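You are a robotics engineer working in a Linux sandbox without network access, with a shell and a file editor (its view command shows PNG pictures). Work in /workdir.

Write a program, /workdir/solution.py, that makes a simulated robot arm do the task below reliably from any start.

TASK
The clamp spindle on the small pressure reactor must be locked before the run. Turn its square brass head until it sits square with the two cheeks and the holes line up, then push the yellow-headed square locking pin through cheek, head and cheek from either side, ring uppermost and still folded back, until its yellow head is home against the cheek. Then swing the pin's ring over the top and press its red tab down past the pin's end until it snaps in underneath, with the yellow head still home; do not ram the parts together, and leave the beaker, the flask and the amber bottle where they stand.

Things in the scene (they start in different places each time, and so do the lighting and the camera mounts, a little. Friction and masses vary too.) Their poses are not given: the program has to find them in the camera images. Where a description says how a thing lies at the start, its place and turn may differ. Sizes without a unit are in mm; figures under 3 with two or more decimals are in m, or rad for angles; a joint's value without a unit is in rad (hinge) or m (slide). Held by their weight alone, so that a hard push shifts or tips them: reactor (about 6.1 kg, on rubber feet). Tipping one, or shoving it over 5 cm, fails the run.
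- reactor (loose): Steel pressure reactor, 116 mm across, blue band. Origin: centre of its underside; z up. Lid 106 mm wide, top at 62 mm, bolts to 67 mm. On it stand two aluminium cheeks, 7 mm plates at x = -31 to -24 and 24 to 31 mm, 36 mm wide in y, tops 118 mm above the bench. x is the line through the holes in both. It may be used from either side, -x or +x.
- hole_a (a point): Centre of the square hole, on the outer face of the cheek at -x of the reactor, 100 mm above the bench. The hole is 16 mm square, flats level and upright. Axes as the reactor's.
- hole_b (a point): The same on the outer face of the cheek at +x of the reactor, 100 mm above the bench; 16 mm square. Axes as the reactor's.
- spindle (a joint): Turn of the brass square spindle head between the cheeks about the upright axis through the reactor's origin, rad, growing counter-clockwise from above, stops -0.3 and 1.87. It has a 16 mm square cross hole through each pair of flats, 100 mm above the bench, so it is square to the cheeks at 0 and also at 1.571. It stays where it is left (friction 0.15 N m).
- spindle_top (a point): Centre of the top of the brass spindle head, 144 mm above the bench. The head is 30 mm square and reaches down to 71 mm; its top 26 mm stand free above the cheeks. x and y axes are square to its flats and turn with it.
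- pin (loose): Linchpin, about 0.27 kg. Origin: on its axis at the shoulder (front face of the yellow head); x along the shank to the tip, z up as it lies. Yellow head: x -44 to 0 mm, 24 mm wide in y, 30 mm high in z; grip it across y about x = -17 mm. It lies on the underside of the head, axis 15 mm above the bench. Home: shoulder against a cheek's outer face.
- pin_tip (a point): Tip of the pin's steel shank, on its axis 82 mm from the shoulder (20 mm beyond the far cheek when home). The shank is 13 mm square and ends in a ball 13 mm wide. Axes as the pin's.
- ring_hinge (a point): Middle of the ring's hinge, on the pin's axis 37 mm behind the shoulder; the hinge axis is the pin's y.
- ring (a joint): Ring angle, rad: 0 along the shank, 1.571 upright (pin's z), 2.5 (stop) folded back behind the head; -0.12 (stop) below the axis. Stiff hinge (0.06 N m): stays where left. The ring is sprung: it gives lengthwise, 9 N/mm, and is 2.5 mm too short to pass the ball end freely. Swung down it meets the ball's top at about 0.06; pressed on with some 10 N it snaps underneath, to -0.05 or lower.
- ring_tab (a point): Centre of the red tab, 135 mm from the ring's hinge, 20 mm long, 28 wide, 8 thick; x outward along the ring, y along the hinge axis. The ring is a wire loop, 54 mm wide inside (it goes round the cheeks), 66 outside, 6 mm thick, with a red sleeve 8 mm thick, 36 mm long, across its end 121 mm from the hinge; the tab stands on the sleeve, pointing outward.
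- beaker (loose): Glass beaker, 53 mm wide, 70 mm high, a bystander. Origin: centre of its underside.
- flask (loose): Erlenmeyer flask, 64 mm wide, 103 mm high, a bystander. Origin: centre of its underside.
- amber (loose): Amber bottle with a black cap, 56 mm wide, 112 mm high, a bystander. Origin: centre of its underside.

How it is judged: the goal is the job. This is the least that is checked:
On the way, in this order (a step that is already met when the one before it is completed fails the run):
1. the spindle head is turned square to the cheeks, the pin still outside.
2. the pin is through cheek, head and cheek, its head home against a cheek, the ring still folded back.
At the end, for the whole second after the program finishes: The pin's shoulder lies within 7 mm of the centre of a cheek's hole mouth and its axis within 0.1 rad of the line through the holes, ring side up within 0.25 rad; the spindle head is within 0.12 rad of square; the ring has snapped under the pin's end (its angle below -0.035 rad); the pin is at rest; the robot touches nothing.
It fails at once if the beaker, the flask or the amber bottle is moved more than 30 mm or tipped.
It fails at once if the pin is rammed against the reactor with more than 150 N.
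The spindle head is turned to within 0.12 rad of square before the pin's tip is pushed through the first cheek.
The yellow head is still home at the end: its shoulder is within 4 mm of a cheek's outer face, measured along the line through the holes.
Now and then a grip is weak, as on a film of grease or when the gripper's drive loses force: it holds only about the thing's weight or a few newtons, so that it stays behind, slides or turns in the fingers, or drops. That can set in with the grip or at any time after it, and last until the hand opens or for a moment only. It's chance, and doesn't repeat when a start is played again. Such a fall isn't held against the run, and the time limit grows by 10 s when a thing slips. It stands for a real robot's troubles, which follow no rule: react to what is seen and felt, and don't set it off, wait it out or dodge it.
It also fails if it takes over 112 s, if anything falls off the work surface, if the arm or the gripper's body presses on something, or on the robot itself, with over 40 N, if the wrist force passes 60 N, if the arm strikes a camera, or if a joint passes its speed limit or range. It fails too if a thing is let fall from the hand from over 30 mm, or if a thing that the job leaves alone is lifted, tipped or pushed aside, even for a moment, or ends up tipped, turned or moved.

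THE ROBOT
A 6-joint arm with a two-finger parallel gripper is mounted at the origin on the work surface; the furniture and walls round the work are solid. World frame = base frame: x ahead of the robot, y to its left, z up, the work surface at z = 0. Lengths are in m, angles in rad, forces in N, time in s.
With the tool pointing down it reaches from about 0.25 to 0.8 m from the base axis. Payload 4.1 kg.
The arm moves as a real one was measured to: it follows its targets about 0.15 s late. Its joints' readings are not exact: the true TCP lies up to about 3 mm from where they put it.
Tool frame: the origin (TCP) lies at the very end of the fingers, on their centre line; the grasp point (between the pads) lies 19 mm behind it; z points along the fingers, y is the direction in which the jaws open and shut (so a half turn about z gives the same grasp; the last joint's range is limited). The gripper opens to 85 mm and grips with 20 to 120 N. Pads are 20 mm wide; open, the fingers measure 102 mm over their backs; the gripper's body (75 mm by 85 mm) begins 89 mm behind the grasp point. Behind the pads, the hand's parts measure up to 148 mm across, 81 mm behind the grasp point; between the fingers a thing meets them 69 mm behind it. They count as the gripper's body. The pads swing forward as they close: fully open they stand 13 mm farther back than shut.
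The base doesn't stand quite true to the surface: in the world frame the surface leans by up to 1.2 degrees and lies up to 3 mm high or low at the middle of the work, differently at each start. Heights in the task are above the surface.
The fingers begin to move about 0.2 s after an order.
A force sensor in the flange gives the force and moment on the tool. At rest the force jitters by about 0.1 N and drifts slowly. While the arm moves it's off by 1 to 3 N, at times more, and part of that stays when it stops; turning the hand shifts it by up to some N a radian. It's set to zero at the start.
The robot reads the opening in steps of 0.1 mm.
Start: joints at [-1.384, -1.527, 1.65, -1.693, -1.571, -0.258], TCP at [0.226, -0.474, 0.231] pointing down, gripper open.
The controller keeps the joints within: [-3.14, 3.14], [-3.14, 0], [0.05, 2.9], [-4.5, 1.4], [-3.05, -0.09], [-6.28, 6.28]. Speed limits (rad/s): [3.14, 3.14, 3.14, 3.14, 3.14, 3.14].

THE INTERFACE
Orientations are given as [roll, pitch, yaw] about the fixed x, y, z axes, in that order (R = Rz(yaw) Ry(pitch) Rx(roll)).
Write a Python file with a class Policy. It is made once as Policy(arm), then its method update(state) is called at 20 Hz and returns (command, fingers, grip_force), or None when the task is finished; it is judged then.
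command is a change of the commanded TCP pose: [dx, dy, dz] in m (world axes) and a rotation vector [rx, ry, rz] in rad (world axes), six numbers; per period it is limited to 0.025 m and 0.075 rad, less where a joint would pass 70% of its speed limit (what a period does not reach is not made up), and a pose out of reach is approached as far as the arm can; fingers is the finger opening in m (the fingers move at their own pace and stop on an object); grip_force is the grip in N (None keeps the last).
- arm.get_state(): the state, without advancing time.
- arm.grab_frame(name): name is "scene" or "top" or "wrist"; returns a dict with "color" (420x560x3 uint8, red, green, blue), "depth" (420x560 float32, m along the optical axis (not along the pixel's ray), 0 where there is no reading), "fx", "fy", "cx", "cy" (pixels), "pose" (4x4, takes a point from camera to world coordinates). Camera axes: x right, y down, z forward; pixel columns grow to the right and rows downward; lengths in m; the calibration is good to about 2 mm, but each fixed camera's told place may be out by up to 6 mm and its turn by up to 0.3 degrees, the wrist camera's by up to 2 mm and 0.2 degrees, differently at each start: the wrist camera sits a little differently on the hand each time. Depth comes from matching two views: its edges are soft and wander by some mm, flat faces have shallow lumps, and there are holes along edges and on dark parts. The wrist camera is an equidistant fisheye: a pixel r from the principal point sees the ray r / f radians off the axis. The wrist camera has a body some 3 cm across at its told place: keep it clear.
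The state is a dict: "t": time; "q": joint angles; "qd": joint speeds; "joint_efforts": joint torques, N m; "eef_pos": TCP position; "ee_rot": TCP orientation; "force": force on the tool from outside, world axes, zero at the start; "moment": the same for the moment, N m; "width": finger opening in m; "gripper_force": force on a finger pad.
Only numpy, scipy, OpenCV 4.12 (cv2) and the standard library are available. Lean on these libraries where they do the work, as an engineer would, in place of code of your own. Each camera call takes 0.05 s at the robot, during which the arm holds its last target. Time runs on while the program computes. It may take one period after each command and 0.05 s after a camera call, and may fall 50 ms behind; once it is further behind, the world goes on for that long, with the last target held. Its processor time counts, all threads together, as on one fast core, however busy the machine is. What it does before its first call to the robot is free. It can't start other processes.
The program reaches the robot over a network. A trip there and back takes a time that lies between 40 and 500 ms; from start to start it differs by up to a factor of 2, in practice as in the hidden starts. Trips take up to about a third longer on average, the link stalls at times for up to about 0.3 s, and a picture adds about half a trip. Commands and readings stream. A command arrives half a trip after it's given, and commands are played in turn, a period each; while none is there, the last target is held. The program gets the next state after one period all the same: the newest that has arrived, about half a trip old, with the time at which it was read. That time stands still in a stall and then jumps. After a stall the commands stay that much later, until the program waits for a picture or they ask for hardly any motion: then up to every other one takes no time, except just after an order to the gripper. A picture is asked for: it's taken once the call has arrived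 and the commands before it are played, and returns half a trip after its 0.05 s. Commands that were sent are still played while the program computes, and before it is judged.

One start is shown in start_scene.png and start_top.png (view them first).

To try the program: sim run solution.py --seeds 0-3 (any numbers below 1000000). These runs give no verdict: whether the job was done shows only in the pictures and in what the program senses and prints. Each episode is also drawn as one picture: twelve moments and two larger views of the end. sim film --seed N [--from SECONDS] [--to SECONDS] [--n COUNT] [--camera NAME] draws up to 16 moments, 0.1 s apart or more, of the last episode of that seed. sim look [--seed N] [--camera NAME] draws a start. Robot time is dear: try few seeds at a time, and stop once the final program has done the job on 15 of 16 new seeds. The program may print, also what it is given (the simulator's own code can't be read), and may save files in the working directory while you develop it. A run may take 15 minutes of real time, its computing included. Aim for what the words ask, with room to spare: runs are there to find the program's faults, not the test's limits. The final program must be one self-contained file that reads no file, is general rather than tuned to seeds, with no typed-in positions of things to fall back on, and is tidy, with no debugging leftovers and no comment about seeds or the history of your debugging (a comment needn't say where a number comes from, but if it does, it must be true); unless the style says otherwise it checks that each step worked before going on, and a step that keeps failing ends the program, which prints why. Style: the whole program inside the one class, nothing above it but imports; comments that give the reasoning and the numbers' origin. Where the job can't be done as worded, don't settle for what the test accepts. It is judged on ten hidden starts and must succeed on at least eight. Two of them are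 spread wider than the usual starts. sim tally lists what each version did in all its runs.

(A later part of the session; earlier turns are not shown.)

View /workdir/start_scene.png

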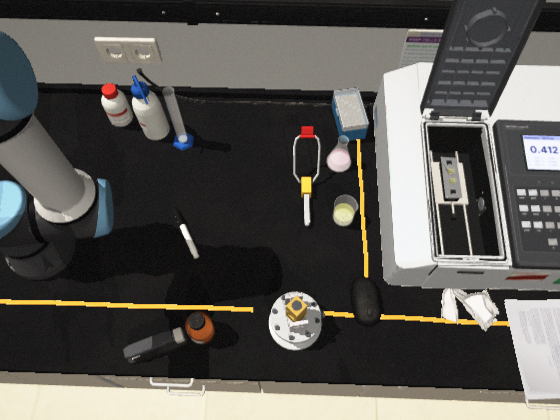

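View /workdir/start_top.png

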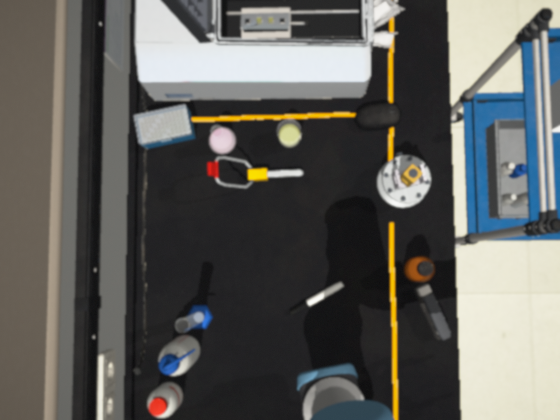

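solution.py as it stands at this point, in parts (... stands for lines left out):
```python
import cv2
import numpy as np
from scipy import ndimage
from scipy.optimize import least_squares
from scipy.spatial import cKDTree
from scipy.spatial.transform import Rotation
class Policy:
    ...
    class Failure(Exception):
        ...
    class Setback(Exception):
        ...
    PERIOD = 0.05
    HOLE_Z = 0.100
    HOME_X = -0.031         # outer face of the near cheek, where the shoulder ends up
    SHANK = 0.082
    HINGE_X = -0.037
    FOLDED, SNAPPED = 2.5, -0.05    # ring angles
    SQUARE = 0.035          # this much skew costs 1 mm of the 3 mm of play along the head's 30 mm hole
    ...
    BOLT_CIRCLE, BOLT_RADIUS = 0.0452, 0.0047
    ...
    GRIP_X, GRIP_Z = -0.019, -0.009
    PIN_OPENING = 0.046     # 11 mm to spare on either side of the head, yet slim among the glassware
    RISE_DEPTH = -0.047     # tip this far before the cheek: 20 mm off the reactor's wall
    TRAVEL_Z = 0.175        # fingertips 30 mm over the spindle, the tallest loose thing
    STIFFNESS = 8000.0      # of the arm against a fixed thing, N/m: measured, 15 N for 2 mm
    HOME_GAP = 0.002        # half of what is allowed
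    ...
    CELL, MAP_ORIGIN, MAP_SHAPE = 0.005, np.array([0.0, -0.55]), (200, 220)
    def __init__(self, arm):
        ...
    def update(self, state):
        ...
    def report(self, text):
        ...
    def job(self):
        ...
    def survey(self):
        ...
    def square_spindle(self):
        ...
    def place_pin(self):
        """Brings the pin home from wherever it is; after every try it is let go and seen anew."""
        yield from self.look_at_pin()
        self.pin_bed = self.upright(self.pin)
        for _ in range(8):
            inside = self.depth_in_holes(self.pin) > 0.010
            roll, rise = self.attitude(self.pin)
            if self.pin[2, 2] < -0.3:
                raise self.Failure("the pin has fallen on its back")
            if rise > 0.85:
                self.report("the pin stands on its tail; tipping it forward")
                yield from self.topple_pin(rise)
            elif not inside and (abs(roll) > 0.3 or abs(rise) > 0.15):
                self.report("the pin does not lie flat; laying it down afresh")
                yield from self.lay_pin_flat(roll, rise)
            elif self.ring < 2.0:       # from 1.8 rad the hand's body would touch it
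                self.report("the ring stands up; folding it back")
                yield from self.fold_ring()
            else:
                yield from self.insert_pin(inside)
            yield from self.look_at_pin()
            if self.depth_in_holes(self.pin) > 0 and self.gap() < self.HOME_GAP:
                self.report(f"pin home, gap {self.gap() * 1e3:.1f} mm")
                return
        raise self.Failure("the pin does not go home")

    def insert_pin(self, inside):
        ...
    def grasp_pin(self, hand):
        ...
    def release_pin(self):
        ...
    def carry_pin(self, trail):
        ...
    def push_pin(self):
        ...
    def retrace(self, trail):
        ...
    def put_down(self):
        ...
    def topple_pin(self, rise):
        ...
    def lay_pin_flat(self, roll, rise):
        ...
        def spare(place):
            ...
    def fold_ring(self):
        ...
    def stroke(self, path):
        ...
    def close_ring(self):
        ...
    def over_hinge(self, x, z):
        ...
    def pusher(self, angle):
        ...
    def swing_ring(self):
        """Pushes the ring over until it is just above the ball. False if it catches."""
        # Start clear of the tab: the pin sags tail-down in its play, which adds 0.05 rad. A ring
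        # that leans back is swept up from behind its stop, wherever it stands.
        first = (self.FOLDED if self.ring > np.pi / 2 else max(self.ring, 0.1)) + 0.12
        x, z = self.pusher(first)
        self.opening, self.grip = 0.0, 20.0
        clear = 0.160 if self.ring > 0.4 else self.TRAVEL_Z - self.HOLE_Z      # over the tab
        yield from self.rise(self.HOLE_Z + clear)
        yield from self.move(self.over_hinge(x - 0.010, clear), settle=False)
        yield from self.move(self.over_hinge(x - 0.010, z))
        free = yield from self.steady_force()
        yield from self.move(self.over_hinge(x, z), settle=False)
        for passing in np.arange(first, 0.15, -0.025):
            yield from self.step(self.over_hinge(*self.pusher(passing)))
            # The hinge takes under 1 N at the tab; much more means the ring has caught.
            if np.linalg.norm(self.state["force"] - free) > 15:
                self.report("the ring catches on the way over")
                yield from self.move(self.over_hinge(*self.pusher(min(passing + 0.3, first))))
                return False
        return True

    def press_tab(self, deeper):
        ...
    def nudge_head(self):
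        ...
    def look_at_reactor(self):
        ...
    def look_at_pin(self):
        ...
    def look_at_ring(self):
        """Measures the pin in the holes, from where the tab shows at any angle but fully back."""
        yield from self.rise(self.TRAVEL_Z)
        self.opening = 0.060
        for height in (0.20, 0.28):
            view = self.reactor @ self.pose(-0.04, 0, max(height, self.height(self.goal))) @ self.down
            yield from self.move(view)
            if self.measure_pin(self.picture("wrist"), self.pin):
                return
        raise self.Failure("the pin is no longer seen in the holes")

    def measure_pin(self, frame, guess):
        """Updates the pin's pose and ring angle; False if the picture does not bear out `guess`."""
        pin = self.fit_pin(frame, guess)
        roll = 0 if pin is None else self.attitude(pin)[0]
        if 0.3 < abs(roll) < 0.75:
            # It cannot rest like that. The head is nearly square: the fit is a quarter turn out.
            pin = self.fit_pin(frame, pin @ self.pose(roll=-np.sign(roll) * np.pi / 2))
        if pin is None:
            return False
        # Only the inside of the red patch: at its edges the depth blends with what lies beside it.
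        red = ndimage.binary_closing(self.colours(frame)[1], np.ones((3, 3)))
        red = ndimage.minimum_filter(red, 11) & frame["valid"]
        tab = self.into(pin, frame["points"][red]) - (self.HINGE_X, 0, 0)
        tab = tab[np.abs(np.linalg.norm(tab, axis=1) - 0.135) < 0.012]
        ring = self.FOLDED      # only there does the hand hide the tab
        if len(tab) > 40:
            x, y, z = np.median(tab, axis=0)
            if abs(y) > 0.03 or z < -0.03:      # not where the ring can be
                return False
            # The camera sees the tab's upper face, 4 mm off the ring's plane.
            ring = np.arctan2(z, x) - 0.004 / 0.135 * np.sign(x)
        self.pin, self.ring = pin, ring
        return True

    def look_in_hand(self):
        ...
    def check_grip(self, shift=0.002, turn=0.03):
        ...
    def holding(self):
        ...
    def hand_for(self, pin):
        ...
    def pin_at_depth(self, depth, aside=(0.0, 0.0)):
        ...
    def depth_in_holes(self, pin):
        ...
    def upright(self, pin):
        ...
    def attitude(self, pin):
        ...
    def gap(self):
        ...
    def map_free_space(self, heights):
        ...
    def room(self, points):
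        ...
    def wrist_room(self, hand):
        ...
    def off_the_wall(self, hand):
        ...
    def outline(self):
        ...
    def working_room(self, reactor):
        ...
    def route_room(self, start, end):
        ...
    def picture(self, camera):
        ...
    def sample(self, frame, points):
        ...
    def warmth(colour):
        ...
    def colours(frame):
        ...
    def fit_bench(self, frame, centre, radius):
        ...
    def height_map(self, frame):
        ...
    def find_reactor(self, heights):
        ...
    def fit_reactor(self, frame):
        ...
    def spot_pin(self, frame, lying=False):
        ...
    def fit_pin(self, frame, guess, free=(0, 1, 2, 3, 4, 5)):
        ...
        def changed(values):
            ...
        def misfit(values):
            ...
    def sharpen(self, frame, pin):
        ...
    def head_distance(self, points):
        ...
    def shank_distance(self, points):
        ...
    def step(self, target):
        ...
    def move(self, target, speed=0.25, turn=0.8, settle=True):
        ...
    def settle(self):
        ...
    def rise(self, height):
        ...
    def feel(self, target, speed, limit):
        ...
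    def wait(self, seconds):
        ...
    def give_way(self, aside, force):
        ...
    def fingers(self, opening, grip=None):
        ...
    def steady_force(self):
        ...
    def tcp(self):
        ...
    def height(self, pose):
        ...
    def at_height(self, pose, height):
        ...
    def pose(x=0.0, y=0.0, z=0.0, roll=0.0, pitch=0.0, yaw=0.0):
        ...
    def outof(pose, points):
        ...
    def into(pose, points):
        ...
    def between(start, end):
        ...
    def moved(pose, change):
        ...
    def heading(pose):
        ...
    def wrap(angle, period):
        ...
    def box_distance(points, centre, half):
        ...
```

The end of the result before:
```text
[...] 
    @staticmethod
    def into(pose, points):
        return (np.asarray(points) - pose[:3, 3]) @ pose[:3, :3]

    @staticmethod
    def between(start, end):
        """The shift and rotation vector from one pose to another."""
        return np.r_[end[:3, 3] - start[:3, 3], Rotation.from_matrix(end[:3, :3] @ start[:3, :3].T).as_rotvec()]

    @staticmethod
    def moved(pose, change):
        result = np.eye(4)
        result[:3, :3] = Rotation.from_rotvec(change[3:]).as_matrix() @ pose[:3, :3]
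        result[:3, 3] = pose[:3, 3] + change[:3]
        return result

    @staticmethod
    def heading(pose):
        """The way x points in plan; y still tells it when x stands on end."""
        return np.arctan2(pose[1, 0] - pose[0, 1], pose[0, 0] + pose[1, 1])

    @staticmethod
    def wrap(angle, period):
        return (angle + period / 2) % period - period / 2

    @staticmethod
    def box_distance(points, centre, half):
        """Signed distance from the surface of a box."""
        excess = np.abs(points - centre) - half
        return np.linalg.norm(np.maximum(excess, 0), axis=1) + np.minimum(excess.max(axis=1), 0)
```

```bash
cd /workdir; python3 - <<'E'
s=open('solution.py').read()
def rep(a,b):
    global s
    assert s.count(a)==1,(s.count(a),a); s=s.replace(a,b)
rep("ring = self.FOLDED      # only there does the hand hide the tab","ring = self.FOLDED      # a tab that the hand hides is well back")
rep("from where the tab shows at any angle but fully back.","from where the tab shows unless it is well back.")
rep('''min(passing + 0.3, first))))
''','''min(passing + 0.3, first))))
                yield from self.rise(self.HOLE_Z + clear)
''')
open('solution.py','w').write(s)
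E
sed -n 283,590p solution.py
```

```bash
cd /workdir; sim run solution.py --seeds 100-103
```

```text
                if (yield from self.feel(self.at_height(self.goal, height), speed, 4.0)):
                    return

    def topple_pin(self, rise):
        """Pushes the shank of a pin on its tail past its balance, found at about 0.63 rad of rise."""
        edge = self.upright(self.pin @ self.pose(-0.044, 0, -0.015))
        # The fingertips follow the shank's top face, 100 mm from the edge the head rolls over.
        # They slow down at the end, where the shank may come to lean on the reactor's lid.
        angles = np.r_[np.arange(rise + 0.15, 0.64, -0.02), np.arange(0.64, 0.51, -0.004)]
        spots = (0.100 + 0.0215j) * np.exp(1j * angles)
        yield from self.stroke([edge @ self.pose(spot.real - 0.010, 0, spot.imag) @ self.down for spot in spots])

    def lay_pin_flat(self, roll, rise):
        """Takes a pin that leans on something or lies on its side to a free place.

        The hand leans as little as it can, for the wrist soon meets the things round the bench.
        On its side the pin rests at a roll of 1 rad; brought well within its balance (0.45 rad
        of roll, 0.63 of rise) it falls flat by itself. The roll is mostly taken at the grip:
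        from a hand that leans sideways the pin would tumble off the lower finger.
        """
        lean = np.clip(roll, -0.65, 0.65)
        grip = self.upright(self.pin @ self.pose(self.GRIP_X + 0.004)) @ self.pose(roll=lean)   # clear of the hinge
        # The lower fingertip, 30 mm from the TCP, stays 3 mm off the bench.
        reach = max(self.GRIP_Z, (0.003 + 0.030 * abs(np.sin(lean)) - self.height(grip)) / np.cos(lean))
        hand = grip @ self.pose(z=reach) @ self.down
        turned = self.pose(self.GRIP_X, roll=np.clip(lean - roll, -0.2, 0.2), pitch=np.clip(rise, 0, 0.35)) @ self.down

        def spare(place):
            return min(self.wrist_room(place @ turned), self.room(self.outof(place, self.outline())), 0.02)

        place = max(self.at_height(self.pin_at_depth(self.RISE_DEPTH - 0.03), 0.015), self.pin_bed, key=spare)
        if min(spare(place), self.wrist_room(hand)) <= 0:
            raise self.Failure("there is no room to lay the pin flat")
        yield from self.grasp_pin(hand)
        if self.holding():
            yield from self.rise(self.TRAVEL_Z)
            yield from self.move(self.at_height(place @ turned, self.TRAVEL_Z), settle=False)
            yield from self.move(self.at_height(place @ turned, 0.045))
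            yield from self.put_down()
        yield from self.release_pin()

    def fold_ring(self):
        """Pushes the ring back to just short of its stop with the shut fingertips.

        They slide inward along the tab, so that their drag holds the pin down.
        """
        hinge = self.upright(self.pin @ self.pose(self.HINGE_X))
        angles = np.arange(self.ring - 0.2, self.FOLDED - 0.05, 0.02)
        edges = (np.linspace(0.138, 0.128, len(angles)) - 0.004j) * np.exp(1j * angles)
        yield from self.stroke([hinge @ self.pose(edge.real + 0.010, 0, edge.imag) @ self.down for edge in edges])

    def stroke(self, path):
        """Comes down from above on the first of `path` and follows it with the fingers shut."""
        self.opening, self.grip = 0.0, 20.0
        yield from self.rise(self.height(path[0]) + 0.04)
        yield from self.move(self.at_height(path[0], self.height(self.goal)))
        yield from self.move(path[0])
        free = yield from self.steady_force()
        for hand in path:
            if np.linalg.norm(self.state["force"] - free) > 6:      # tipping or folding takes about 1 N
                break
            yield from self.step(hand)
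        yield from self.settle()

    def close_ring(self):
        """Swings and snaps the ring with the shut fingertips, then checks ring and head."""
        for attempt in range(4):
            if self.ring > self.SNAPPED:
                if (yield from self.swing_ring()):
                    yield from self.press_tab(0.002 * attempt)
            else:
                yield from self.nudge_head()
            yield from self.look_at_ring()
            self.report(f"ring at {self.ring:+.3f} rad, gap {self.gap() * 1e3:.1f} mm")
            if self.ring <= self.SNAPPED and self.gap() < self.HOME_GAP:
                return
        raise self.Failure("the ring does not snap under with the head home")

    def over_hinge(self, x, z):
        """The hand pointing down, its tip x ahead of and z above the ring's hinge."""
        return self.reactor @ self.pose(self.HOME_X - self.gap() + self.HINGE_X + x, 0, self.HOLE_Z + z) @ self.down

    def pusher(self, angle):
        """Fingertip place (x, z from the hinge) that has the ring at `angle`.

        Up to the upright the pads' front edge pushes the tab's end (145 mm out, 4 mm off the
        ring's plane); beyond it their tip rides on the tab's face. The contact keeps sliding
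        upward or outward, so friction neither jams the ring nor draws the pin back.
        """
        reach = np.interp(angle, (0.2, np.pi / 2, np.pi / 2 + 0.1), (0.147, 0.132, 0.145))
        overlap = np.interp(angle, (np.pi / 2, np.pi / 2 + 0.1, 2.6), (0.0, 0.013, 0.022))
        edge = (reach + 0.004j) * np.exp(1j * angle)
        return edge.real - 0.010, edge.imag - overlap

    def swing_ring(self):
        """Pushes the ring over until it is just above the ball. False if it catches."""
        # Start clear of the tab: the pin sags tail-down in its play, which adds 0.05 rad. A ring
        # that leans back is swept up from behind its stop, wherever it stands.
        first = (self.FOLDED if self.ring > np.pi / 2 else max(self.ring, 0.1)) + 0.12
        x, z = self.pusher(first)
        self.opening, self.grip = 0.0, 20.0
        clear = 0.160 if self.ring > 0.4 else self.TRAVEL_Z - self.HOLE_Z      # over the tab
        yield from self.rise(self.HOLE_Z + clear)
        yield from self.move(self.over_hinge(x - 0.010, clear), settle=False)
        yield from self.move(self.over_hinge(x - 0.010, z))
        free = yield from self.steady_force()
        yield from self.move(self.over_hinge(x, z), settle=False)
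        for passing in np.arange(first, 0.15, -0.025):
            yield from self.step(self.over_hinge(*self.pusher(passing)))
            # The hinge takes under 1 N at the tab; much more means the ring has caught.
            if np.linalg.norm(self.state["force"] - free) > 15:
                self.report("the ring catches on the way over")
                yield from self.move(self.over_hinge(*self.pusher(min(passing + 0.3, first))))
                yield from self.rise(self.HOLE_Z + clear)
                return False
        return True

    def press_tab(self, deeper):
        # The pads span 127 to 147 mm from the hinge, clear of the ball (119 mm). They go down
        # until the ring is at about -0.1 rad, between snapped (-0.05) and its stop (-0.12), and
        # 4 mm outward: the ring has to stretch that way, and the drag keeps the head home.
        yield from self.move(self.over_hinge(0.137, 0.018))
        yield from self.feel(self.over_hinge(0.141, -0.0105 - deeper), 0.008, 18.0)

    def nudge_head(self):
        """Pushes the back of the yellow head (7 mm behind the hinge) with the shut fingertips."""
        self.opening = 0.0
        yield from self.move(self.over_hinge(-0.023, self.TRAVEL_Z - self.HOLE_Z))
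        yield from self.move(self.over_hinge(-0.023, -0.008))
        yield from self.feel(self.over_hinge(-0.013 + self.gap(), -0.008), 0.004, 6.0)
        yield from self.move(self.over_hinge(-0.023, -0.008), settle=False)

    # ---------------------------------------------------------------- looking

    def look_at_reactor(self):
        """Measures the reactor and its spindle head from straight above."""
        yield from self.rise(self.TRAVEL_Z)
        for _ in range(4):
            yield from self.move(self.reactor @ self.pose(-self.camera_mount[0, 3], 0, self.TRAVEL_Z) @ self.down)
            frame = self.picture("wrist")
            found = self.fit_reactor(frame)
            if found:
                self.reactor, self.skew = found
                # Only from within its 30 mm does the head show its top and none of its sides.
                if np.linalg.norm(self.into(self.reactor, frame["pose"][:3, 3])[:2]) < 0.014:
                    return
        raise self.Failure("the wrist camera cannot measure the reactor")

    def look_at_pin(self):
        """Measures the loose pin and its ring; searches from higher up if it is not there."""
        yield from self.rise(self.TRAVEL_Z)
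        self.opening, search = 0.060, 0
        for _ in range(5):
            # From 40 mm behind the shoulder both the tip and the tab are in the picture. A pin
            # on its tail is seen from further back, or it would show only its end.
            back = 0.04 + 0.08 * max(self.pin[2, 0], 0) + 0.04 * search
            view = self.upright(self.pin) @ self.pose(-back) @ self.down
            yield from self.move(self.off_the_wall(self.at_height(view, 0.28 if search else self.TRAVEL_Z)))
            frame = self.picture("wrist")
            if not search and self.measure_pin(frame, self.pin):
                return
            found = self.spot_pin(frame)
            if found is None and search:
                found = self.spot_pin(self.picture("scene"), lying=True)
            if found is None:
                search += 1
            else:
                self.pin, search = found, 0
        raise self.Failure("the pin cannot be found")

    def look_at_ring(self):
        """Measures the pin in the holes, from where the tab shows unless it is well back."""
        yield from self.rise(self.TRAVEL_Z)
        self.opening = 0.060
        for height in (0.20, 0.28):
            view = self.reactor @ self.pose(-0.04, 0, max(height, self.height(self.goal))) @ self.down
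            yield from self.move(view)
            if self.measure_pin(self.picture("wrist"), self.pin):
                return
        raise self.Failure("the pin is no longer seen in the holes")

    def measure_pin(self, frame, guess):
        """Updates the pin's pose and ring angle; False if the picture does not bear out `guess`."""
        pin = self.fit_pin(frame, guess)
        roll = 0 if pin is None else self.attitude(pin)[0]
        if 0.3 < abs(roll) < 0.75:
            # It cannot rest like that. The head is nearly square: the fit is a quarter turn out.
            pin = self.fit_pin(frame, pin @ self.pose(roll=-np.sign(roll) * np.pi / 2))
        if pin is None:
            return False
        # Only the inside of the red patch: at its edges the depth blends with what lies beside it.
        red = ndimage.binary_closing(self.colours(frame)[1], np.ones((3, 3)))
        red = ndimage.minimum_filter(red, 11) & frame["valid"]
        tab = self.into(pin, frame["points"][red]) - (self.HINGE_X, 0, 0)
        tab = tab[np.abs(np.linalg.norm(tab, axis=1) - 0.135) < 0.012]
        ring = self.FOLDED      # a tab that the hand hides is well back
        if len(tab) > 40:
            x, y, z = np.median(tab, axis=0)
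            if abs(y) > 0.03 or z < -0.03:      # not where the ring can be
                return False
            # The camera sees the tab's upper face, 4 mm off the ring's plane.
            ring = np.arctan2(z, x) - 0.004 / 0.135 * np.sign(x)
        self.pin, self.ring = pin, ring
        return True

    def look_in_hand(self):
        """The pin's pose in the tool frame, or None. The flat pads fix its roll and yaw."""
        frame = self.picture("wrist")
        hand = frame["pose"] @ np.linalg.inv(self.camera_mount)
        pin = self.fit_pin(frame, hand @ self.held, free=(0, 1, 2, 4))
        return None if pin is None else np.linalg.inv(hand) @ pin

    def check_grip(self, shift=0.002, turn=0.03):
        """Like look_in_hand, but a setback if the pin has moved by over `shift` or `turn`."""
        held = self.look_in_hand()
        if held is None:
            raise self.Setback("the pin is not where it was gripped")
        change = self.between(self.held, held)
        if np.linalg.norm(change[:3]) > shift or np.linalg.norm(change[3:]) > turn:
            raise self.Setback("the pin has moved in the fingers")
        return held

    # ---------------------------------------------------------------- where the pin is

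    def holding(self):
        """The 24 mm head reads 20.6 mm at 60 N and the shank about 10; empty fingers shut."""
        return self.state["width"] > 0.006

    def hand_for(self, pin):
        return pin @ np.linalg.inv(self.held)

    def pin_at_depth(self, depth, aside=(0.0, 0.0)):
        return self.reactor @ self.pose(self.HOME_X - self.SHANK + depth, aside[0], self.HOLE_Z + aside[1])

    def depth_in_holes(self, pin):
        """How far the tip is past the near cheek's face; 0 if it is not in the hole."""
        x, y, z = self.into(self.reactor, self.outof(pin, (self.SHANK, 0, 0)))
        return max(x - self.HOME_X, 0) if abs(y) < 0.010 and abs(z - self.HOLE_Z) < 0.012 else 0

    def upright(self, pin):
        """The same place and heading, but level with the bench."""
        local = np.linalg.inv(self.reactor) @ pin
        return self.reactor @ self.pose(*local[:3, 3], yaw=self.heading(local))

    def attitude(self, pin):
        """How far the pin is rolled, and how steeply its shank rises."""
        rise, roll, _ = np.arcsin(np.clip(self.reactor[:3, 2] @ pin[:3, :3], -1, 1))
        return roll, rise

    def gap(self):
        return self.HOME_X - self.into(self.reactor, self.pin[:3, 3])[0]

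    # ---------------------------------------------------------------- free space

    def map_free_space(self, heights):
        """Distance to the nearest obstacle on a 10 mm grid, the reactor and the pin left out."""
        cells = np.dstack([*np.indices(self.MAP_SHAPE) * self.CELL, np.zeros(self.MAP_SHAPE)])
        cells[..., :2] += self.MAP_ORIGIN
        x, y, _ = np.moveaxis(self.into(self.pin, cells), -1, 0)
        pin = (x > -0.170) & (x < 0.095) & (np.abs(y) < np.where(x < -0.035, 0.045, 0.022))
        reactor = np.linalg.norm(cells[..., :2] - self.reactor[:2, 3], axis=2) < 0.072
        # Where no bench is seen the pin could not be put down, so it may not travel low there.
        heights = np.where(pin | reactor, 0, np.where(heights < -0.03, 0.030, heights))
        # Soft depth clips thin necks and glass, so whatever stands up counts as the tallest bystander.
        heights = np.where(heights > 0.045, np.maximum(heights, 0.112), heights)
        heights = ndimage.maximum_filter(heights, 2)[::2, ::2]
        solid = np.arange(30) * 0.01 < np.where(heights > 0.012, heights, 0)[..., None]
        self.free_space = ndimage.distance_transform_edt(~solid, sampling=0.01)

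    def room(self, points):
        cells = np.c_[points[:, :2] + self.map_shift - self.MAP_ORIGIN, self.into(self.reactor, points)[:, 2]]
        return ndimage.map_coordinates(self.free_space, cells.T / 0.01, order=1, mode="nearest").min()

    def wrist_room(self, hand):
        """Clearance of the hand's body and the wrist, taken as a column 70 mm in radius."""
        return self.room(self.outof(hand, [(0, 0, -back) for back in (0.12, 0.20, 0.28, 0.35)])) - 0.07

    def off_the_wall(self, hand):
        """The pose, drawn towards the reactor until the wrist has 15 mm of room."""
        inward = self.between(hand, self.reactor)[:2]
        for _ in range(15):
            if self.wrist_room(hand) > 0.015:
                break
            hand = self.moved(hand, np.r_[0.01 * inward / np.linalg.norm(inward), 0, 0, 0, 0])
        return hand

    def outline(self):
        """Points on the underside and flanks of the gripped pin and the hand, in the pin's frame."""
        shank = [(x, 0, -0.007) for x in np.linspace(0, self.SHANK, 6)]
        head = [(x, 0.012, -0.015) for x in (-0.044, -0.022, 0)]
        ring = [(self.HINGE_X + r * np.cos(self.FOLDED), y, r * np.sin(self.FOLDED))
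                for r in np.linspace(0.025, 0.145, 7) for y in (0, 0.033)]
        hand = [(self.GRIP_X + x, y, z) for x in (-0.015, 0.015)
                for y, z in ((0.030, self.GRIP_Z), (0.045, 0.04), (0.074, 0.09))]
        half = np.array(shank + head + ring + hand)
        return np.vstack([half, half * (1, -1, 1)])

    def working_room(self, reactor):
        """Least clearance while inserting along this frame's x and closing the ring."""
        outline = self.outline()
        points = [self.outof(reactor @ self.pose(x, 0, self.HOLE_Z), outline) for x in np.linspace(-0.16, -0.03, 8)]
        fingers_on_tab = self.outof(reactor, [(0.085, 0, 0.08)])
        hand_behind_ring = reactor @ self.pose(-0.22, 0, 0.15) @ self.down
        return min(self.room(np.vstack(points + [fingers_on_tab])), self.wrist_room(hand_behind_ring))

    def route_room(self, start, end):
        outline, change = self.outline(), self.between(start, end)
        points = np.vstack([self.outof(self.moved(start, change * k), outline) for k in np.linspace(0, 1, 25)])
```

```text
seed 100: ran (49.67 s)
  peaks (forces smoothed over 0.04 s; joint_speed as a share of its limit): {'wrist_N': 9.34, 'joint_speed': 0.34}
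  printed:
      3.4 s  room to work: 38 mm on the pin's side, 20 mm on the other
     11.4 s  spindle -0.001 rad from square
     32.5 s  pin home, gap 0.3 mm
     48.0 s  ring at -0.091 rad, gap 0.1 mm
     48.0 s  done: the pin is home and its ring has snapped under
seed 101: ran (50.64 s, 0.06 s of it while the program computed)
  peaks (forces smoothed over 0.04 s; joint_speed as a share of its limit): {'wrist_N': 13.77, 'joint_speed': 0.29}
  printed:
      3.7 s  room to work: 67 mm on the pin's side, 84 mm on the other
     12.7 s  spindle +0.006 rad from square
     33.4 s  pin home, gap 0.3 mm
     48.9 s  ring at -0.088 rad, gap 0.2 mm
     48.9 s  done: the pin is home and its ring has snapped under
seed 102: ran (52.57 s, 0.06 s of it while the program computed)
  peaks (forces smoothed over 0.04 s; joint_speed as a share of its limit): {'wrist_N': 11.0, 'joint_speed': 0.37}
  printed:
      3.6 s  room to work: 61 mm on the pin's side, 68 mm on the other
     14.1 s  spindle +0.012 rad from square
     35.2 s  pin home, gap 0.9 mm
     50.8 s  ring at -0.113 rad, gap 0.9 mm
     50.8 s  done: the pin is home and its ring has snapped under
seed 103: ran (49.88 s, 0.06 s of it while the program computed)
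  peaks (forces smoothed over 0.04 s; joint_speed as a share of its limit): {'wrist_N': 11.46, 'joint_speed': 0.3}
  printed:
      3.0 s  room to work: 29 mm on the pin's side, 1 mm on the other
     11.1 s  spindle +0.003 rad from square
     32.5 s  pin home, gap 0.4 mm
     48.2 s  ring at -0.107 rad, gap 0.3 mm
     48.2 s  done: the pin is home and its ring has snapped under
seed 100 drawn, picture: /workdir/pics/film_22_100.png
seed 101 drawn, picture: /workdir/pics/film_22_101.png
seed 102 drawn, picture: /workdir/pics/film_22_102.png
seed 103 drawn, picture: /workdir/pics/film_22_103.png
4 run
```

```bash
cd /workdir; python3 - <<'E'
s=open('solution.py').read()
def rep(a,b):
    global s
    assert s.count(a)==1,(s.count(a),a); s=s.replace(a,b)
rep('''        self.pin_bed = self.upright(self.pin)
''','''        self.pin_bed = self.upright(self.pin)
        # The ring is left as found unless a fall knocks it up; at 1.8 rad it would touch the hand.
        least_fold = np.clip(self.ring - 0.1, 1.85, 2.0)
''')
rep("elif self.ring < 2.0:       # from 1.8 rad the hand's body would touch it","elif self.ring < least_fold:")
rep("The 24 mm head reads 20.6 mm at 60 N and the shank about 10; empty fingers shut.","The 24 mm head reads 20.6 mm at 60 N, so even the shank would read about 10.")
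open('solution.py','w').write(s)
E
sim run solution.py --seeds 200-207
```

```text
seed 200: ran (58.53 s, 0.06 s of it while the program computed)
  peaks (forces smoothed over 0.04 s; joint_speed as a share of its limit): {'wrist_N': 14.56, 'joint_speed': 0.45}
  printed:
      3.8 s  room to work: 10 mm on the pin's side, 68 mm on the other
     14.9 s  spindle +0.002 rad from square
     41.7 s  pin home, gap 0.3 mm
     56.9 s  ring at -0.122 rad, gap 0.8 mm
     56.9 s  done: the pin is home and its ring has snapped under
seed 201: ran (51.24 s)
  peaks (forces smoothed over 0.04 s; joint_speed as a share of its limit): {'wrist_N': 10.95, 'joint_speed': 0.32}
  printed:
      3.5 s  room to work: 119 mm on the pin's side, 74 mm on the other
     12.7 s  spindle -0.002 rad from square
     33.8 s  pin home, gap 0.9 mm
     49.5 s  ring at -0.115 rad, gap 0.8 mm
     49.5 s  done: the pin is home and its ring has snapped under
seed 202: ran (49.29 s, 0.05 s of it while the program computed)
  peaks (forces smoothed over 0.04 s; joint_speed as a share of its limit): {'wrist_N': 23.74, 'joint_speed': 0.41}
  printed:
      4.0 s  room to work: 58 mm on the pin's side, 67 mm on the other
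     13.3 s  spindle +0.003 rad from square
     32.5 s  pin home, gap 0.8 mm
     47.7 s  ring at -0.109 rad, gap 0.6 mm
     47.7 s  done: the pin is home and its ring has snapped under
seed 203: ran (50.43 s)
  peaks (forces smoothed over 0.04 s; joint_speed as a share of its limit): {'wrist_N': 19.48, 'joint_speed': 0.38}
  printed:
      3.9 s  room to work: 52 mm on the pin's side, 33 mm on the other
     12.3 s  spindle -0.000 rad from square
     33.0 s  pin home, gap 0.0 mm
     48.7 s  ring at -0.115 rad, gap -0.3 mm
     48.7 s  done: the pin is home and its ring has snapped under
seed 204: ran (56.84 s)
  peaks (forces smoothed over 0.04 s; joint_speed as a share of its limit): {'wrist_N': 21.96, 'joint_speed': 0.45}
  printed:
      3.3 s  room to work: 14 mm on the pin's side, 84 mm on the other
     14.3 s  spindle +0.002 rad from square
     39.9 s  pin home, gap 0.3 mm
     55.2 s  ring at -0.110 rad, gap 0.5 mm
     55.2 s  done: the pin is home and its ring has snapped under
seed 205: ran (49.12 s)
  peaks (forces smoothed over 0.04 s; joint_speed as a share of its limit): {'wrist_N': 11.77, 'joint_speed': 0.42}
  printed:
      3.9 s  room to work: 40 mm on the pin's side, 60 mm on the other
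     13.2 s  spindle +0.004 rad from square
     32.3 s  pin home, gap 0.4 mm
     47.5 s  ring at -0.089 rad, gap 0.4 mm
     47.5 s  done: the pin is home and its ring has snapped under
seed 206: ran (50.63 s)
  peaks (forces smoothed over 0.04 s; joint_speed as a share of its limit): {'wrist_N': 16.2, 'joint_speed': 0.33}
  printed:
      3.7 s  room to work: 67 mm on the pin's side, 80 mm on the other
     12.7 s  spindle +0.000 rad from square
     33.2 s  pin home, gap 0.4 mm
     48.9 s  ring at -0.098 rad, gap 0.7 mm
     48.9 s  done: the pin is home and its ring has snapped under
seed 207: ran (48.03 s)
  peaks (forces smoothed over 0.04 s; joint_speed as a share of its limit): {'wrist_N': 25.82, 'joint_speed': 0.34}
  printed:
      3.5 s  room to work: 63 mm on the pin's side, 67 mm on the other
     11.4 s  spindle -0.002 rad from square
     31.0 s  pin home, gap 0.4 mm
     46.4 s  ring at -0.090 rad, gap 0.6 mm
     46.4 s  done: the pin is home and its ring has snapped under
seed 200 drawn, picture: /workdir/pics/film_30_200.png
seed 201 drawn, picture: /workdir/pics/film_30_201.png
seed 202 drawn, picture: /workdir/pics/film_30_202.png
seed 203 drawn, picture: /workdir/pics/film_30_203.png
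seed 204 drawn, picture: /workdir/pics/film_30_204.png
seed 205 drawn, picture: /workdir/pics/film_30_205.png
seed 206 drawn, picture: /workdir/pics/film_30_206.png
seed 207 drawn, picture: /workdir/pics/film_30_207.png
8 run
```

View /workdir/pics/film_30_200.png

View /workdir/pics/film_30_207.png

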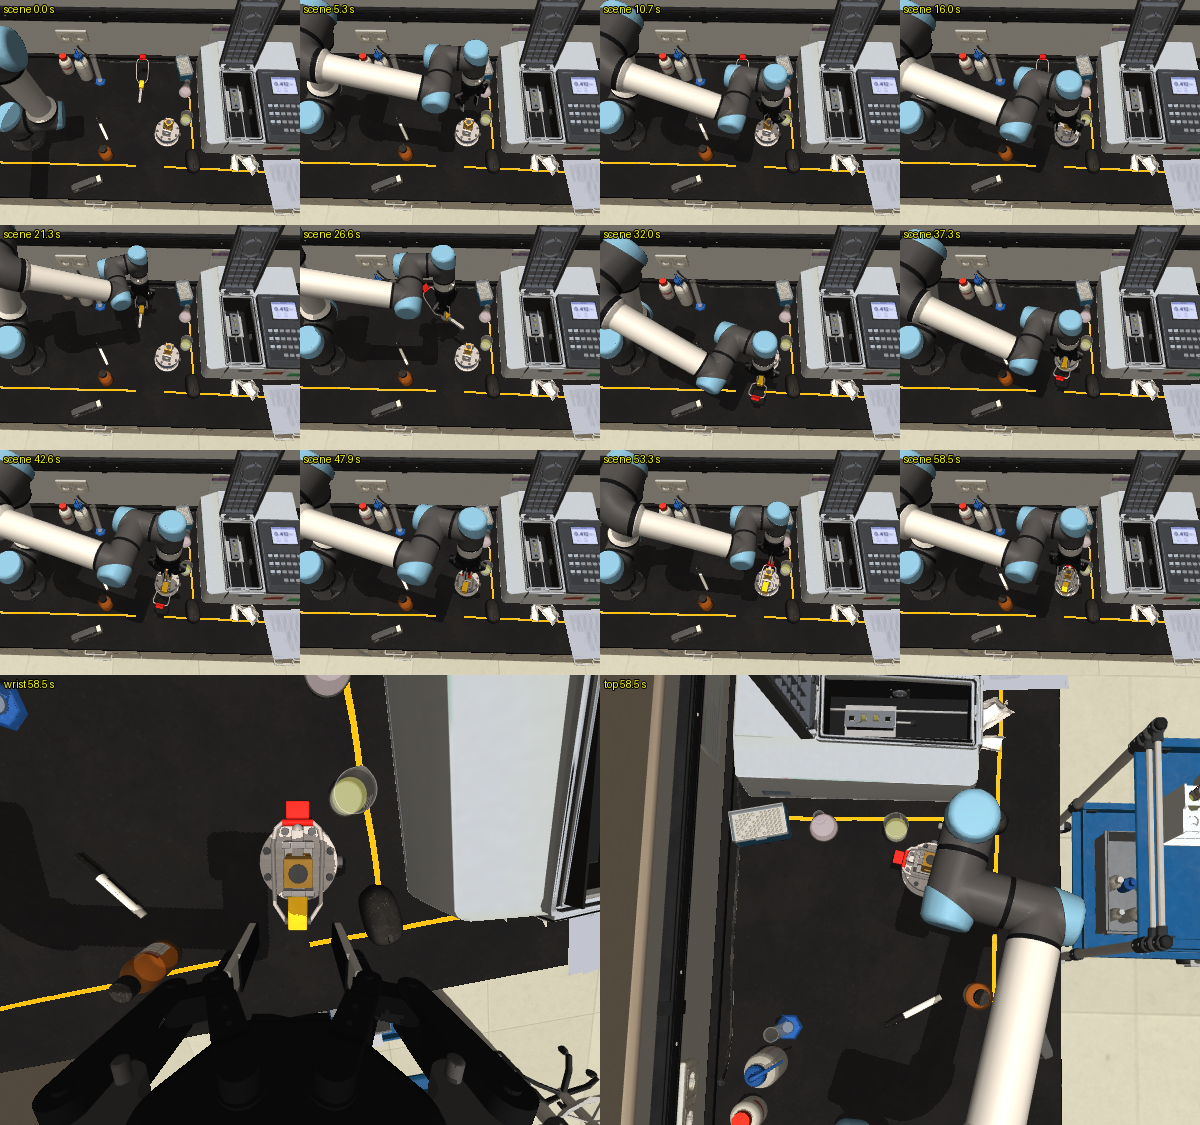

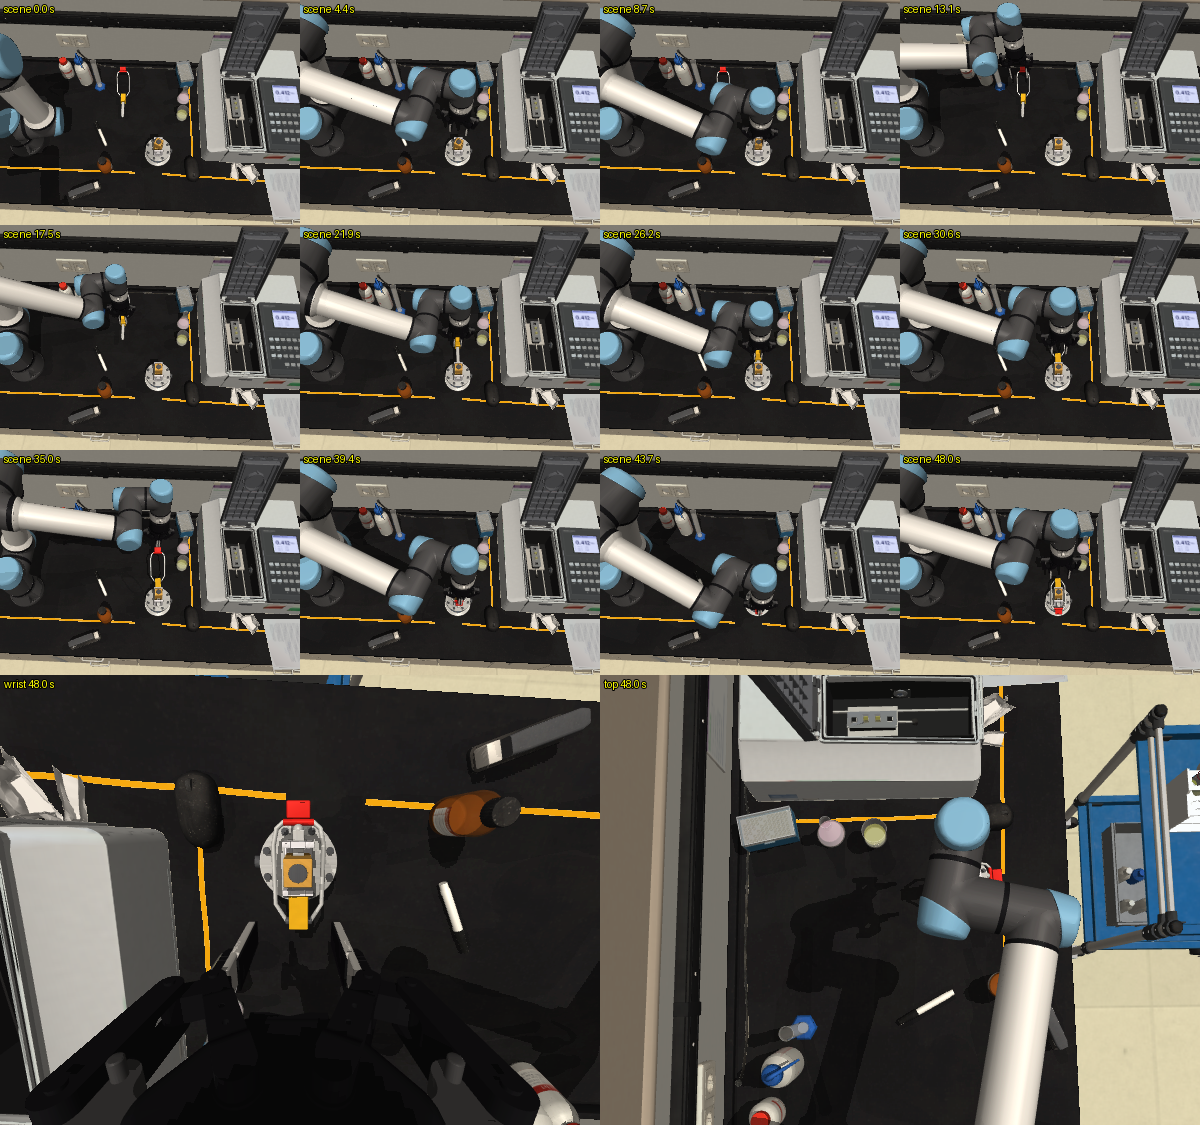

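```bash
cd /workdir; sim run solution.py --seeds 208-215; sim tally
```

```text
seed 208: ran (49.47 s, 0.05 s of it while the program computed)
  peaks (forces smoothed over 0.04 s; joint_speed as a share of its limit): {'wrist_N': 10.06, 'joint_speed': 0.37}
  printed:
      4.2 s  room to work: 66 mm on the pin's side, 83 mm on the other
     12.0 s  spindle +0.002 rad from square
     32.1 s  pin home, gap 0.6 mm
     47.7 s  ring at -0.087 rad, gap 0.7 mm
     47.7 s  done: the pin is home and its ring has snapped under
seed 209: ran (48.63 s, 0.05 s of it while the program computed)
  peaks (forces smoothed over 0.04 s; joint_speed as a share of its limit): {'wrist_N': 19.92, 'joint_speed': 0.4}
  printed:
      4.6 s  room to work: 27 mm on the pin's side, 53 mm on the other
     12.5 s  spindle +0.002 rad from square
     31.8 s  pin home, gap -0.4 mm
     47.0 s  ring at -0.079 rad, gap -0.1 mm
     47.0 s  done: the pin is home and its ring has snapped under
seed 210: ran (51.64 s)
  peaks (forces smoothed over 0.04 s; joint_speed as a share of its limit): {'wrist_N': 13.28, 'joint_speed': 0.36}
  printed:
      5.4 s  room to work: 88 mm on the pin's side, 110 mm on the other
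     13.3 s  spindle -0.001 rad from square
     34.0 s  pin home, gap 0.3 mm
     49.8 s  ring at -0.088 rad, gap -0.5 mm
     49.8 s  done: the pin is home and its ring has snapped under
seed 211: ran (50.47 s, 0.05 s of it while the program computed)
  peaks (forces smoothed over 0.04 s; joint_speed as a share of its limit): {'wrist_N': 9.63, 'joint_speed': 0.41}
  printed:
      3.6 s  room to work: 66 mm on the pin's side, 65 mm on the other
     13.0 s  spindle +0.004 rad from square
     33.2 s  pin home, gap 0.1 mm
     48.8 s  ring at -0.086 rad, gap 0.2 mm
     48.8 s  done: the pin is home and its ring has snapped under
seed 212: ran (50.79 s, 0.05 s of it while the program computed)
  peaks (forces smoothed over 0.04 s; joint_speed as a share of its limit): {'wrist_N': 24.25, 'joint_speed': 0.32}
  printed:
      2.9 s  room to work: 39 mm on the pin's side, 8 mm on the other
     11.9 s  spindle +0.001 rad from square
     33.5 s  pin home, gap 0.2 mm
     49.0 s  ring at -0.087 rad, gap 0.4 mm
     49.0 s  done: the pin is home and its ring has snapped under
seed 213: ran (49.48 s)
  peaks (forces smoothed over 0.04 s; joint_speed as a share of its limit): {'wrist_N': 12.46, 'joint_speed': 0.42}
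  printed:
      3.4 s  room to work: 114 mm on the pin's side, 65 mm on the other
     12.8 s  spindle -0.001 rad from square
     32.4 s  pin home, gap 0.8 mm
     47.8 s  ring at -0.096 rad, gap 0.5 mm
     47.8 s  done: the pin is home and its ring has snapped under
seed 214: ran (52.54 s, 0.12 s of it while the program computed)
  peaks (forces smoothed over 0.04 s; joint_speed as a share of its limit): {'wrist_N': 10.37, 'joint_speed': 0.41}
  printed:
      3.4 s  room to work: 64 mm on the pin's side, 22 mm on the other
     13.5 s  spindle -0.000 rad from square
     35.1 s  pin home, gap 0.1 mm
     50.8 s  ring at -0.109 rad, gap 0.4 mm
     50.8 s  done: the pin is home and its ring has snapped under
seed 215: ran (49.74 s, 0.11 s of it while the program computed)
  peaks (forces smoothed over 0.04 s; joint_speed as a share of its limit): {'wrist_N': 12.48, 'joint_speed': 0.33}
  printed:
      3.6 s  room to work: 79 mm on the pin's side, 89 mm on the other
     12.7 s  spindle -0.003 rad from square
     32.5 s  pin home, gap 0.7 mm
     48.0 s  ring at -0.108 rad, gap 0.3 mm
     48.0 s  done: the pin is home and its ring has snapped under
seed 208 drawn, picture: /workdir/pics/film_38_208.png
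seed 209 drawn, picture: /workdir/pics/film_38_209.png
seed 210 drawn, picture: /workdir/pics/film_38_210.png
seed 211 drawn, picture: /workdir/pics/film_38_211.png
seed 212 drawn, picture: /workdir/pics/film_38_212.png
seed 213 drawn, picture: /workdir/pics/film_38_213.png
seed 214 drawn, picture: /workdir/pics/film_38_214.png
seed 215 drawn, picture: /workdir/pics/film_38_215.png
8 run
versions 1-5: 8 runs
version 6, f2.py: 1 runs, on seeds 6; peak wrist force 15 N, highest fall 26 mm
version 7, f2.py: 1 runs, on seeds 6; peak wrist force 8 N, highest fall 23 mm
version 8, f1.py: 1 runs, on seeds 7; peak wrist force 61 N, highest fall 0 mm
version 9, f2.py: 1 runs, on seeds 6; peak wrist force 9 N, highest fall 22 mm
version 10, f1.py: 1 runs, on seeds 7; peak wrist force 20 N, highest fall 42 mm
version 11, fa.py: 1 runs, on seeds 3; peak wrist force 15 N, highest fall 0 mm
version 12, fb.py: 1 runs, on seeds 8; peak wrist force 67 N, highest fall 0 mm
version 13, fb.py: 1 runs, on seeds 8; peak wrist force 21 N, highest fall 3 mm
version 14, fb.py: 1 runs, on seeds 8; peak wrist force 22 N, highest fall 2 mm
version 15, fb.py: 1 runs, on seeds 8; peak wrist force 22 N, highest fall 0 mm
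version 16, solution.py: 4 runs, on seeds 100-103; peak wrist force 14 N, highest fall 0 mm
version 17, solution.py as it stands: 16 runs, on seeds 200-215; peak wrist force 26 N, highest fall 0 mm
```

```bash
cd /workdir; python3 -c "
import cv2,numpy as np,glob
I=[cv2.imread(glob.glob(f'pics/film_*_{s}.png')[0])[675:1025,60:540] for s in range(200,216)]
I=[cv2.resize(i,(420,306),interpolation=cv2.INTER_AREA) for i in I]
cv2.imwrite('m.png',np.vstack([np.hstack(I[k:k+4]) for k in (0,4,8,12)]))"; grep -nE "seed|open\(|pickle|\.log\(" solution.py; wc -l solution.py
```

View /workdir/m.png

```text
716:            shade.append(np.log(self.sample(frame, self.outof(base, where)).mean(axis=2) + 5))
955 solution.py
```

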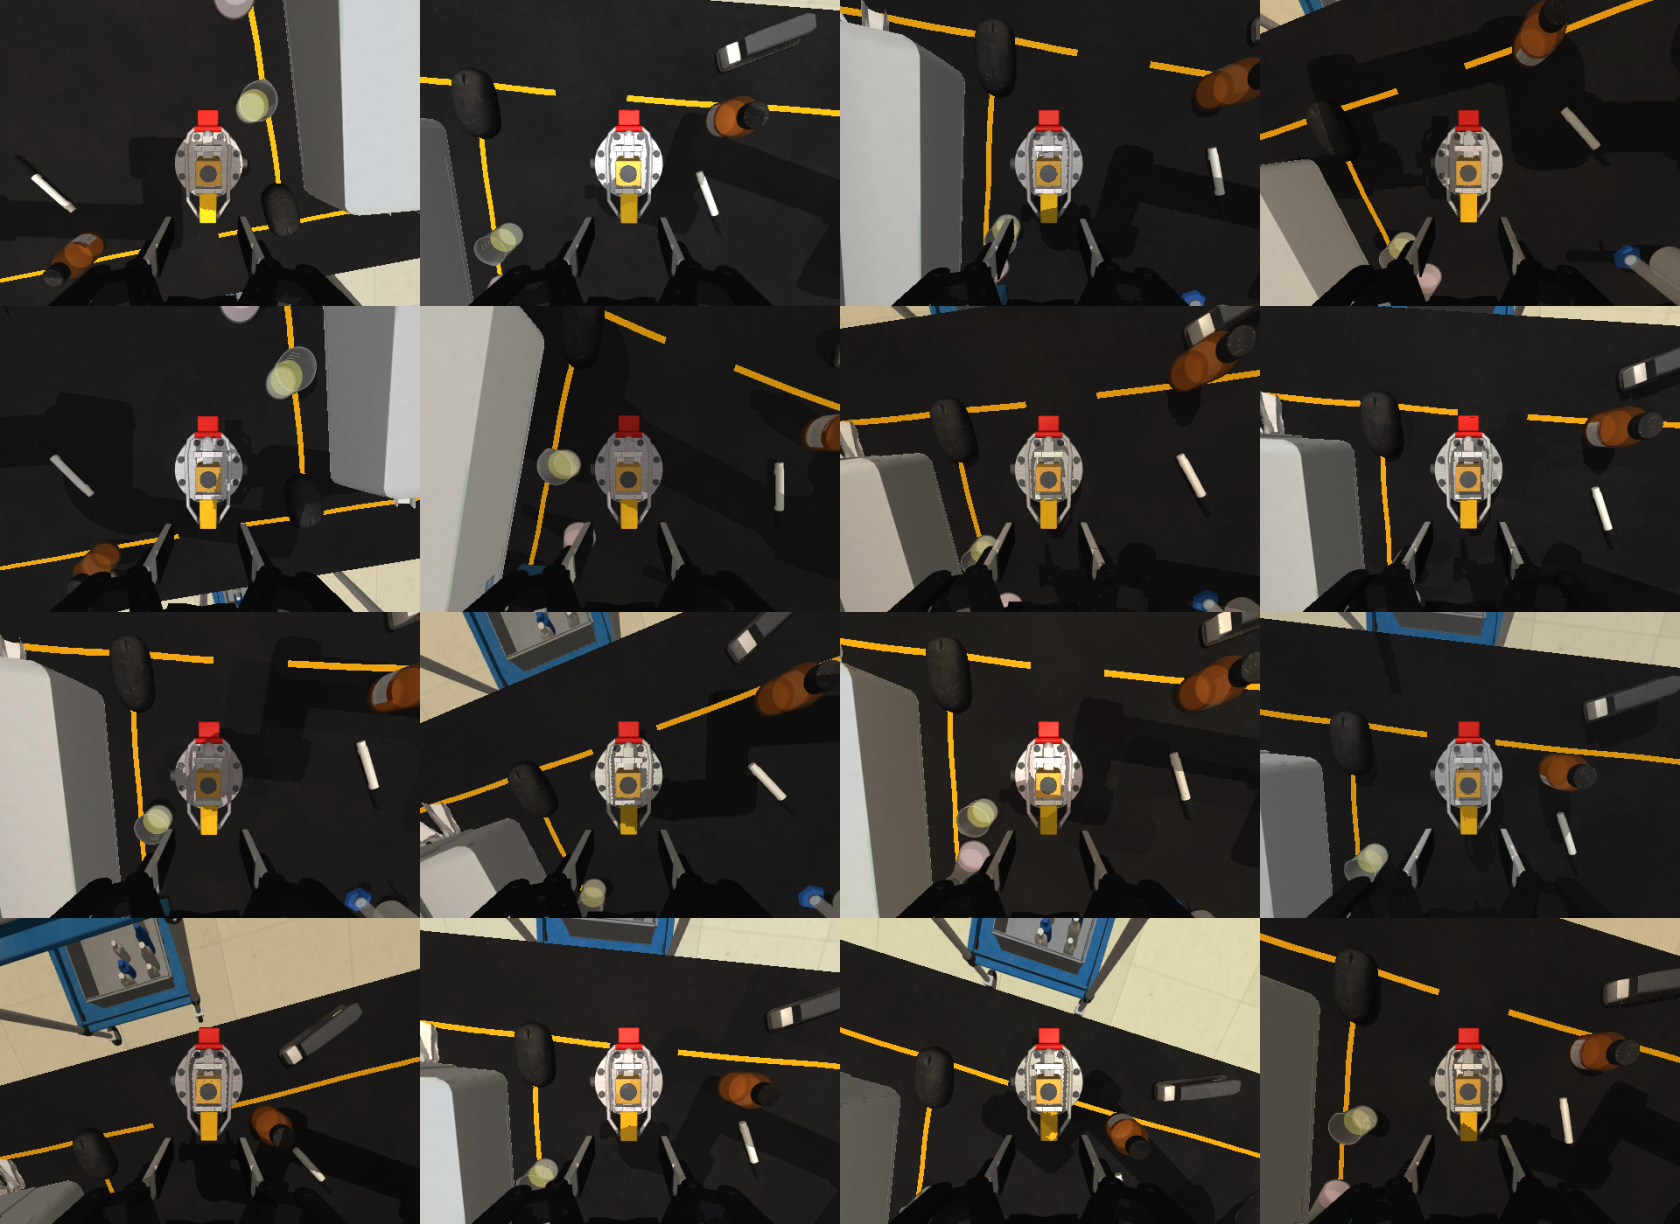

